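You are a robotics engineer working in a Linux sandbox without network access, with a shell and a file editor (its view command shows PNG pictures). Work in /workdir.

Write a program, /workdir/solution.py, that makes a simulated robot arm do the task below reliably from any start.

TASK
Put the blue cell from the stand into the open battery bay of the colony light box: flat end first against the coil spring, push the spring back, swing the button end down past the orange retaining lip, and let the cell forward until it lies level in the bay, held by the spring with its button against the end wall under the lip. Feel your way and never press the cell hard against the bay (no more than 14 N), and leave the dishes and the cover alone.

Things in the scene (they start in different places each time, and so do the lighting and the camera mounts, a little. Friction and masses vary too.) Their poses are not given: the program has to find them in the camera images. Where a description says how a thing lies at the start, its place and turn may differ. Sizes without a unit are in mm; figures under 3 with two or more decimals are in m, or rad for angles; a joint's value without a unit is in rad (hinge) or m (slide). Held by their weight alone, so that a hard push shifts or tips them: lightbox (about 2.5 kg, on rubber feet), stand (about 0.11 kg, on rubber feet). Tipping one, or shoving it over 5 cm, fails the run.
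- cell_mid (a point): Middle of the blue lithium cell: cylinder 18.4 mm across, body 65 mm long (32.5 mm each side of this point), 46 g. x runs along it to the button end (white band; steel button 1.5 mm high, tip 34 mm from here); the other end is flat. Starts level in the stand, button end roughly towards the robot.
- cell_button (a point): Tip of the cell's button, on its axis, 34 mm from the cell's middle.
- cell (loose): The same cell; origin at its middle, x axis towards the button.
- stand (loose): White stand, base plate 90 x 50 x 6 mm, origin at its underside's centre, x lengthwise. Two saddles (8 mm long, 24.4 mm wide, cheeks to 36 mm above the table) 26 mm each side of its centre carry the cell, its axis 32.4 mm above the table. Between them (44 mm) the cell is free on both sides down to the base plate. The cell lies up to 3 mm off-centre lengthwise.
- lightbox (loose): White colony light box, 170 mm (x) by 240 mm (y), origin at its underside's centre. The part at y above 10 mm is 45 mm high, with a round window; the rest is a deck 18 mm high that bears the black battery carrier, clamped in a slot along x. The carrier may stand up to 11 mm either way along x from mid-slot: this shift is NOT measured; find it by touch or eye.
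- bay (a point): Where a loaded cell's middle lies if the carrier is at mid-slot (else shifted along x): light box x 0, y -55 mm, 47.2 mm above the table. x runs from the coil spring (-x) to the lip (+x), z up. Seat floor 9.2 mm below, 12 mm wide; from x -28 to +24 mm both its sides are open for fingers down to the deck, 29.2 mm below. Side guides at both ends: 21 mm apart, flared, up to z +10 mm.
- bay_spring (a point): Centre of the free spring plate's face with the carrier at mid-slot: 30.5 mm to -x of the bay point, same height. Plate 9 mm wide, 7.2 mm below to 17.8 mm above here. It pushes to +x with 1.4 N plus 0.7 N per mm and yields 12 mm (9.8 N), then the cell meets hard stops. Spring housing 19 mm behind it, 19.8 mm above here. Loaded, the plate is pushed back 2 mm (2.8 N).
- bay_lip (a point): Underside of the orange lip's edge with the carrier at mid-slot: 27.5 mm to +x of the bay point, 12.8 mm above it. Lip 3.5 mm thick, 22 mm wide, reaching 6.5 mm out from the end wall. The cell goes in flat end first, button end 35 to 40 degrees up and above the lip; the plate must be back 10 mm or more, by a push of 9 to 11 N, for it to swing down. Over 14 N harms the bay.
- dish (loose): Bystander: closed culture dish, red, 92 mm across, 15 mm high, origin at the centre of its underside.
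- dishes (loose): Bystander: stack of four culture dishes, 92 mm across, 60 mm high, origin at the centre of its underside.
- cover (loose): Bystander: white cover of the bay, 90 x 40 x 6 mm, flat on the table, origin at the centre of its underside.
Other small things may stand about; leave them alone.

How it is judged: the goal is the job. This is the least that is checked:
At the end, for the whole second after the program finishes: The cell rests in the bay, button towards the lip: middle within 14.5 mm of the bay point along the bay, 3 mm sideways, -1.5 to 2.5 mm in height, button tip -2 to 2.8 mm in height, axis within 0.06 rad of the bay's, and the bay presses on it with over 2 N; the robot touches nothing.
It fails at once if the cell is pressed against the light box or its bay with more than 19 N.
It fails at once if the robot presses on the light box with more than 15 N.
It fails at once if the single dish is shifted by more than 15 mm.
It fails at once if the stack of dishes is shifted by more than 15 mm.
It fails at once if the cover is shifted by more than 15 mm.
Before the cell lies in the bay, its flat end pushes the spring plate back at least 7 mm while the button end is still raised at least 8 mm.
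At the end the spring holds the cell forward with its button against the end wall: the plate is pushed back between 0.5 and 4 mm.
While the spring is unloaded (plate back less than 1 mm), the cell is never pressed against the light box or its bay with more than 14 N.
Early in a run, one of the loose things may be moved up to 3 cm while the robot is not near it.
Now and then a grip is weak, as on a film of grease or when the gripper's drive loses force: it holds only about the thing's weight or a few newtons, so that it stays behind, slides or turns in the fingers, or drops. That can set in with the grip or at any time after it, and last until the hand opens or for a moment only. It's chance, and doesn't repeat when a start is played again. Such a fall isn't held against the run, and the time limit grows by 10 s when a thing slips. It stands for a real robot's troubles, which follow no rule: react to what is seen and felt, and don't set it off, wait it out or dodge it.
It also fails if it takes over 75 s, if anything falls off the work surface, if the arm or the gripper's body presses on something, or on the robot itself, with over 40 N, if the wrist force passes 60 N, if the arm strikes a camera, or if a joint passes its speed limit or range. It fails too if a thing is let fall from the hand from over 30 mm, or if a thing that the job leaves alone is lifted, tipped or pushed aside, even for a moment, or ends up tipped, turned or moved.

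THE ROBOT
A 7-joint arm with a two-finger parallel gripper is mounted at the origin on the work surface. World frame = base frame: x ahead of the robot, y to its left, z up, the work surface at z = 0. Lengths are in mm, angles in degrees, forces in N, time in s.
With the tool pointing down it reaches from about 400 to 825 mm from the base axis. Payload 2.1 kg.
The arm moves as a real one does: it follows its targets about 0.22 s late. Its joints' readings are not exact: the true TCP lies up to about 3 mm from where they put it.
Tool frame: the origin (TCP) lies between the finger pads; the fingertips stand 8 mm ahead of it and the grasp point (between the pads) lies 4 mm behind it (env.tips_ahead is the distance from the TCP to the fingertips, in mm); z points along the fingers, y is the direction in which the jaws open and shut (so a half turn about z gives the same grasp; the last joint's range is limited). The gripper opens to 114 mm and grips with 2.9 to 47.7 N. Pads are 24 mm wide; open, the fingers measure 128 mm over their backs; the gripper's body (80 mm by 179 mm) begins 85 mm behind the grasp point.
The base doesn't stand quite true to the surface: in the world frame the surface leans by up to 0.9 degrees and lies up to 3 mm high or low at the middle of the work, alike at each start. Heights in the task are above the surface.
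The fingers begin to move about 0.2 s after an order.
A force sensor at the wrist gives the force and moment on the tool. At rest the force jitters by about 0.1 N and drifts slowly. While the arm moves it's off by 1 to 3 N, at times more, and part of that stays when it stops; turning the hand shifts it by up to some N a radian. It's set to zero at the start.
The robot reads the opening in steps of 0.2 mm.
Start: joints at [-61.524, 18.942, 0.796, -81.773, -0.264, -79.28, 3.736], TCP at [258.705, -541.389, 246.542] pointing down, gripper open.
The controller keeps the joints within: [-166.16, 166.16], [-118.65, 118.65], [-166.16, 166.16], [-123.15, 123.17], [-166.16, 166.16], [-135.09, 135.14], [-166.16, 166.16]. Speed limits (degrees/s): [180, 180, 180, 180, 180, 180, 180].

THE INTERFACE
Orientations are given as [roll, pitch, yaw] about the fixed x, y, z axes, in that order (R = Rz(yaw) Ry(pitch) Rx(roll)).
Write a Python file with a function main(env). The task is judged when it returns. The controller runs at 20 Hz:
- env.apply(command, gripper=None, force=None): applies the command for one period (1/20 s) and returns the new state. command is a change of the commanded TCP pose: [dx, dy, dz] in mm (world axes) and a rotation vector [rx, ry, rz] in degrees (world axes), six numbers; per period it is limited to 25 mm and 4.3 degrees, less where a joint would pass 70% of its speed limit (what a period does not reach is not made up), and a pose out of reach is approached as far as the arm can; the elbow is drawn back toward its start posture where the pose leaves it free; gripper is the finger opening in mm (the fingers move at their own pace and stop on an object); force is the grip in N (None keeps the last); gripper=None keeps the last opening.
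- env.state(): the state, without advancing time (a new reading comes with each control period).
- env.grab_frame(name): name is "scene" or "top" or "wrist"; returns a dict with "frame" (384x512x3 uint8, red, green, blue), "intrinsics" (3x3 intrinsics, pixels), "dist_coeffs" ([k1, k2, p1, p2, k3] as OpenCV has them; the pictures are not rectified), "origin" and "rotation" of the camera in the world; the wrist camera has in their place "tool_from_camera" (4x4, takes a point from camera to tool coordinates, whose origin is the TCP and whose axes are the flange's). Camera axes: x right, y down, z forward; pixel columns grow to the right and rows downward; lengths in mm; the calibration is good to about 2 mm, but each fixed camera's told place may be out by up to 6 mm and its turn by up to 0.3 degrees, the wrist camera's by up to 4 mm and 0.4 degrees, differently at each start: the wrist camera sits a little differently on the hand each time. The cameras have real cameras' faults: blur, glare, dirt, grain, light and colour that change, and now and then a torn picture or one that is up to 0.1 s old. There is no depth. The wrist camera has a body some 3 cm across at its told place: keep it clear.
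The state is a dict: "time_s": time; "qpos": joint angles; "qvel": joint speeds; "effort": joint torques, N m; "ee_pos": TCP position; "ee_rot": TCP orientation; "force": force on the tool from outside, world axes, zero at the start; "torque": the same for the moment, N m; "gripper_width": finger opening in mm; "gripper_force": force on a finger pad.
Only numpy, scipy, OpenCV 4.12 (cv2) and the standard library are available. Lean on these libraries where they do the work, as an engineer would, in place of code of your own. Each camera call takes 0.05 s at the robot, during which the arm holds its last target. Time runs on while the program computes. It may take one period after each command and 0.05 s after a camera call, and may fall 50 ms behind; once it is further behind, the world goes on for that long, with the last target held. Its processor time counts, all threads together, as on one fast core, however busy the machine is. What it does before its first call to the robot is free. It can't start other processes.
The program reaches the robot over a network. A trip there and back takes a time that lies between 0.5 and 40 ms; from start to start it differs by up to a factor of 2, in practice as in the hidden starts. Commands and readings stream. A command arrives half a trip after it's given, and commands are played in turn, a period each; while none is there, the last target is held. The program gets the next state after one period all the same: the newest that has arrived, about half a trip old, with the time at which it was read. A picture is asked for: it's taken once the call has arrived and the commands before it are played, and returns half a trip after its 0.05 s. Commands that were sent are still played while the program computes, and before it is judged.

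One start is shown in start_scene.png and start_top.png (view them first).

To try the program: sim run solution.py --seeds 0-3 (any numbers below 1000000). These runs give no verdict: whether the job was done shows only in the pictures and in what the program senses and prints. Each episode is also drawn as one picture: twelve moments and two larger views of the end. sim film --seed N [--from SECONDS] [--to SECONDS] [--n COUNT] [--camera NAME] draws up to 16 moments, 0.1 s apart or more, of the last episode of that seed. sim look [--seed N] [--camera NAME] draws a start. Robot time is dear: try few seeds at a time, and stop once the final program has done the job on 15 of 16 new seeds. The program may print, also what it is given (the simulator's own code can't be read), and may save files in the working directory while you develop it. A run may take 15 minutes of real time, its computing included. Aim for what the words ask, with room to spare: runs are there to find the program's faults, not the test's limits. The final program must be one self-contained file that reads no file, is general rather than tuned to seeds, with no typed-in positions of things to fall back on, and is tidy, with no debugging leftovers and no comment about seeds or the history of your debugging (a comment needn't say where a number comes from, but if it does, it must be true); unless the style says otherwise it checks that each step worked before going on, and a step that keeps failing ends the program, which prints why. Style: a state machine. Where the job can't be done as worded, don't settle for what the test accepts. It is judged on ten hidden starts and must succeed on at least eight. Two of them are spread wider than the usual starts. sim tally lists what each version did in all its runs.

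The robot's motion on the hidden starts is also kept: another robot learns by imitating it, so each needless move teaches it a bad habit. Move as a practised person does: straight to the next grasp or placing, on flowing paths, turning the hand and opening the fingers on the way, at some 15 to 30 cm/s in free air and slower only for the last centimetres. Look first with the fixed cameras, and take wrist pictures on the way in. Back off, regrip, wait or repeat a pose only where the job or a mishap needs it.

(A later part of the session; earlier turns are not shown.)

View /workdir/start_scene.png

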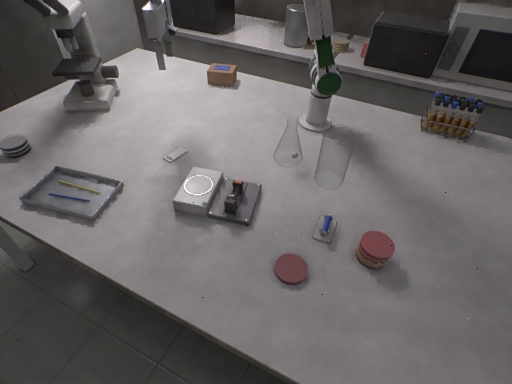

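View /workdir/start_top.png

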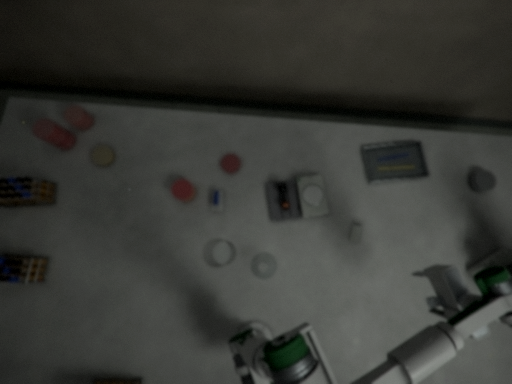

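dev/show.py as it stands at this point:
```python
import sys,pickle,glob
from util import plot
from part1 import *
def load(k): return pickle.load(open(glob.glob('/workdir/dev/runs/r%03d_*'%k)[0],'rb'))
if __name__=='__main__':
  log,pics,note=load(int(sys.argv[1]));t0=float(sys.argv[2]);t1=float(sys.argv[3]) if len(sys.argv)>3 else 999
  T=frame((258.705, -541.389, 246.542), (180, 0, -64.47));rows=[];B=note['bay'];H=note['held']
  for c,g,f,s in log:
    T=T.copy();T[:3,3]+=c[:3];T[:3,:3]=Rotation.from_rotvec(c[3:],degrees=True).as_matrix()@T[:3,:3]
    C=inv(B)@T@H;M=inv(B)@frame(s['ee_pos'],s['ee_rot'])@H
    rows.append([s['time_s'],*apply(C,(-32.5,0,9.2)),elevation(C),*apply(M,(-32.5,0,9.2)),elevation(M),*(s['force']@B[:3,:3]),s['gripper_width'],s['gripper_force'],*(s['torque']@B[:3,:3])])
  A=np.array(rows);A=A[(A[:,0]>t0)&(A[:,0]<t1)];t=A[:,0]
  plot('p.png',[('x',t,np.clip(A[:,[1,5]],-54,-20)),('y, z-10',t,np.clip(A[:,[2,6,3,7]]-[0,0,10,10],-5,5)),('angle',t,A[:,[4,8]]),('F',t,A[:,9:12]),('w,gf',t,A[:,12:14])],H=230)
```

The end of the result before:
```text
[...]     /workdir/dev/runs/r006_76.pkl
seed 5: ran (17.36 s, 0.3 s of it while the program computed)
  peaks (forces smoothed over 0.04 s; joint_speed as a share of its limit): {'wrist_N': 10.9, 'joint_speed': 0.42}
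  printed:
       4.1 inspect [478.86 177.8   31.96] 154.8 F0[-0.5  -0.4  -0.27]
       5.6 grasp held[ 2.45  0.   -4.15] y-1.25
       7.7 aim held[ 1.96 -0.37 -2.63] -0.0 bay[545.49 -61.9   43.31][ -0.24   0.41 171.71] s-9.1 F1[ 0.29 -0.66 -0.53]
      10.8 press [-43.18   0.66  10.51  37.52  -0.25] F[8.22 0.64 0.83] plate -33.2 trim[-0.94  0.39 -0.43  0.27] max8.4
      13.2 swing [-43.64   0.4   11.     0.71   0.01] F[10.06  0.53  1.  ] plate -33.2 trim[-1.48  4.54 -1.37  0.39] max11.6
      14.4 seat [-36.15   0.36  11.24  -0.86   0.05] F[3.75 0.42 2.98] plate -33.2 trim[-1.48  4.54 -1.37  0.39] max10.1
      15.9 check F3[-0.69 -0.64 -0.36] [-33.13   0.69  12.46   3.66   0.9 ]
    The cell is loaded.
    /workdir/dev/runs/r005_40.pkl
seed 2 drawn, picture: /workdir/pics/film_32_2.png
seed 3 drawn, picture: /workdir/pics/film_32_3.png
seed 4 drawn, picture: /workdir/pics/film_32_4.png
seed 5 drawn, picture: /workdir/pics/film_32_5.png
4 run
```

```bash
cd /workdir/dev; python3 show.py 5 8.5 16; python3 -c "
from show import *
log,pics,note=load(6)
W=[(f,s) for n,f,s in pics if n=='wrist'];print([round(s['time_s'],1) for f,s in W])
ims=[cv2.resize(W[k][0]['frame'],None,fx=1.7,fy=1.7,interpolation=cv2.INTER_CUBIC) for k in (2,7,8,9)]
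cv2.imwrite('raw.png',np.vstack([np.hstack(ims[i:i+2]) for i in range(0,len(ims),2)])[...,::-1])"
```

View /workdir/dev/p.png

View /workdir/dev/raw.png

```text
[0.1, 4.4, 8.3, 8.6, 8.8, 9.0, 9.3, 17.4, 19.4, 21.0, 21.3, 21.5, 22.7, 27.4, 31.9, 32.1, 36.7, 41.3, 45.8, 46.0, 50.9]
```

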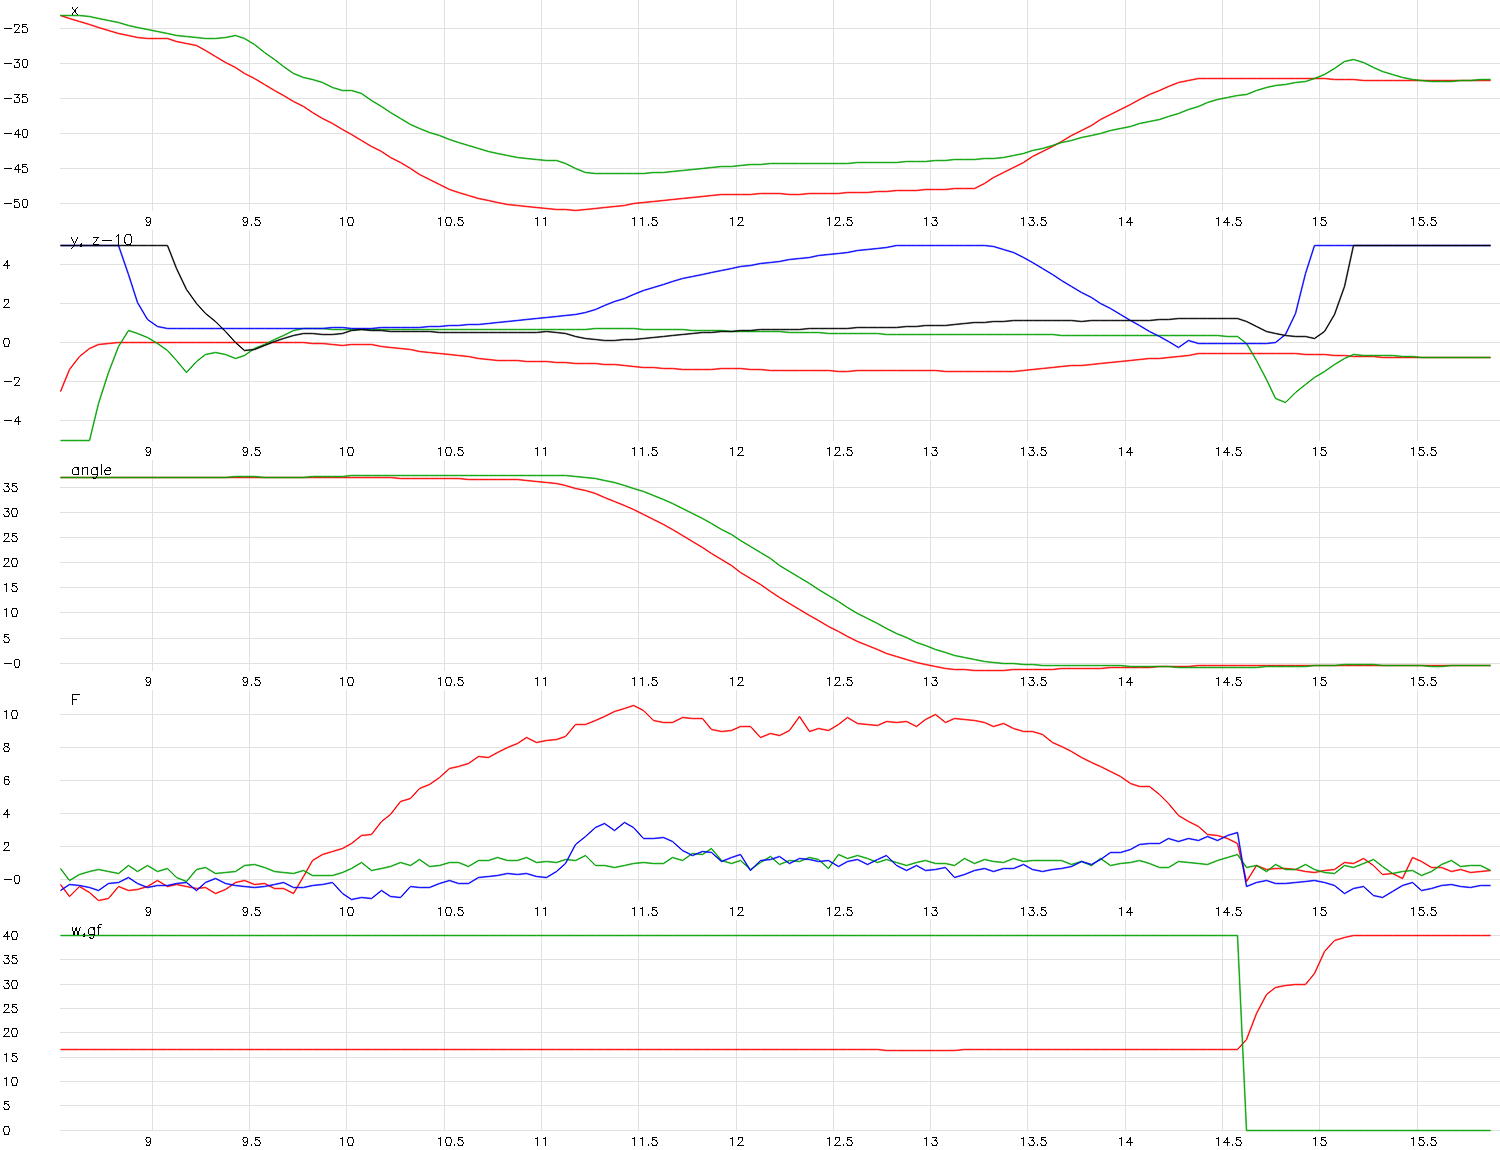

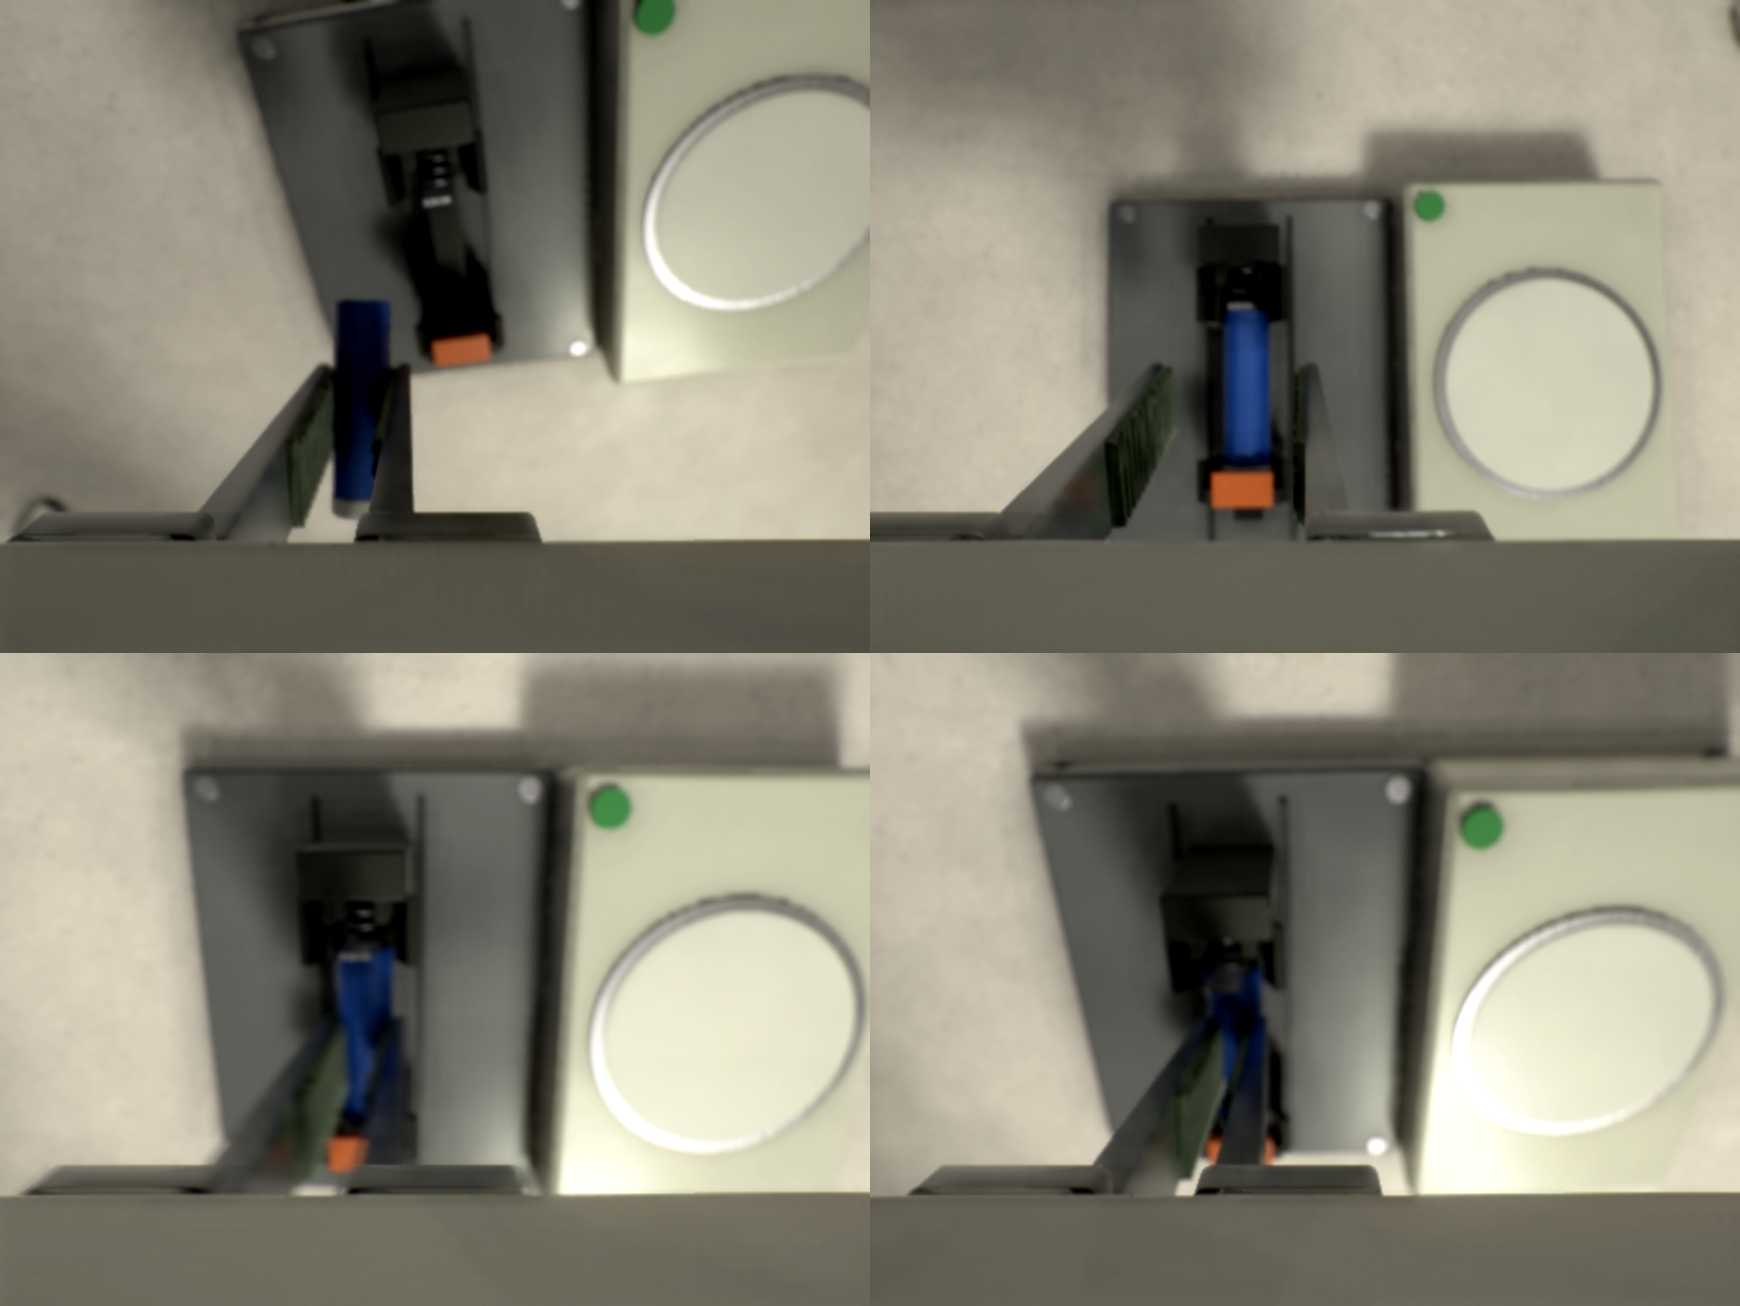

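```bash
cd /workdir/dev; cat > bay3.py <<'E'
from show import *
np.set_printoptions(suppress=True,precision=2,linewidth=190)
for k in map(int,sys.argv[1:]):
    log,pics,note=load(k);st=note['states'];t=[s[1] for s in st if s[0]=='aim']
    if not t: continue
    fx=[View(f) for n,f,s in pics if n!='wrist' and s['time_s']<t[0]]
    print(k,'rough',[np.r_[b[0][:2,3]-note['bay'][:2,3],wrap(heading(b[0])-heading(note['bay']))].round(0).tolist() if b else None for b in [find_bay([v]) for v in fx]])
    f,s=[(f,s) for n,f,s in pics if n=='wrist' and s['time_s']>t[0]][0]
    T=frame(s['ee_pos'],s['ee_rot']);v=View(f,T@note['mount']);v.hidden[315:]=1
    v.hide(apply(T,[(x,y,z) for x in(-35,35) for y in(-14,14) for z in (-40,12)]))
    sh0=[s[4] for s in st if s[0]=='aim'][-1]
    for dy,ds in ((0,0),(4,5),(-7,-5)):
      B=frame(note['bay'][:3,3],(0,0,heading(note['bay'])))@frame(LIP_MIDDLE,(0,0,dy))@frame(-LIP_MIDDLE);B[2,3]=47.2
      b,sh,sup=fit_bay(v,B,sh0+ds,[5,5,3,.5,.5,3,8,.7],(20,12,6,3,2))
      E=box_edges(apply(inv(b),v.pose[:3,3])+(sh,0,0));o=[]
      for i,e in enumerate(E):
        uv=v.project(apply(b,e.points-((sh,0,0) if i<len(E)-3 else 0)));h,n,ok=trace(v,e,uv,3);d=((h-uv)*n).sum(1);o.append(np.median(d[ok]) if ok.any() else 9)
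      print('  ',b[:3,3],Rotation.from_matrix(b[:3,:3]).as_euler('xyz',degrees=True),round(sh,1),sup.round(1),np.array(o).round(1) if dy==0 else '')
E
python3 bay3.py 3 4 5 6
```

```text
3 rough [[-16.0, 13.0, -0.0], [-21.0, 8.0, 3.0], [4.0, 4.0, -0.0], [-1.0, -1.0, 3.0]]
   [ 564.37 -157.67   43.71] [  -0.16    0.54 -176.47] -7.9 [1.  1.  0.8 1.  0.6 0.8 1.  1.  1.  1.  1. ] [-0.2  0.2 -0.1  0.4 -0.1  0.1 -0.  -0.   0.   0.   0. ]
   [ 564.35 -157.67   43.7 ] [  -0.15    0.55 -176.46] -7.9 [1.  1.  0.8 1.  0.6 0.8 1.  1.  1.  1.  1. ] 
   [ 564.37 -157.68   43.7 ] [  -0.17    0.53 -176.48] -7.9 [1.  1.  0.8 1.  0.6 0.8 1.  1.  1.  1.  1. ] 
4 rough [[-11.0, -1.0, -0.0], [-10.0, -7.0, 0.0], [3.0, 9.0, -0.0], [5.0, 3.0, 1.0]]
   [575.61 -21.83  44.62] [ -0.11   0.61 163.68] 3.4 [1.  1.  0.  0.7 0.6 1.  0.9 0.6 1.  1.  1. ] [-0.1  0.2  0.   0.2 -0.   0.3  0.1  0.2  0.2  0.   0.2]
   [575.59 -21.83  44.61] [ -0.09   0.62 163.69] 3.4 [1.  1.  0.  0.8 0.6 1.  0.9 0.6 1.  1.  1. ] 
   [575.62 -21.85  44.63] [ -0.11   0.61 163.67] 3.4 [1.  1.  0.  0.8 0.6 1.  0.9 0.5 1.  1.  1. ] 
5 rough [[27.0, -13.0, -0.0], [23.0, -10.0, -0.0], [1.0, -2.0, -0.0], [-3.0, 0.0, 0.0]]
   [545.47 -61.9   43.3 ] [ -0.24   0.42 171.71] -9.1 [1.  1.  0.  0.8 0.4 0.8 1.  0.6 1.  1.  1. ] [-0.1  0.4  9.   0.   0.4  0.3 -0.1  0.3  0.  -0.   0. ]
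   [545.47 -61.89  43.31] [ -0.22   0.43 171.74] -9.1 [1.  1.  0.  0.8 0.4 0.8 1.  0.6 1.  1.  1. ] 
   [545.47 -61.91  43.28] [ -0.24   0.4  171.7 ] -9.0 [1.  1.  0.  0.8 0.4 0.8 1.  0.6 1.  1.  1. ] 
6 rough [[-20.0, -10.0, -25.0], [-18.0, -0.0, -10.0], [-2.0, -19.0, -26.0], [0.0, -8.0, -10.0]]
   [531.3  -94.61  44.03] [  0.08   0.06 163.24] 3.5 [0.8 1.  0.  0.3 0.5 0.5 1.  0.  1.  1.  1. ] [-0.   1.5  2.6 -0.6 -1.7 -1.2 -0.6 -2.2  0.   0.  -0.1]
   [532.   -94.78  44.72] [  0.01  -0.51 163.37] 4.5 [0.8 1.  1.  0.4 0.4 0.6 0.2 0.2 1.  1.  1. ] 
   [531.35 -94.67  44.11] [  0.16   0.05 163.21] 3.5 [0.8 1.  0.  0.3 0.5 0.5 0.9 0.  1.  1.  1. ]
```

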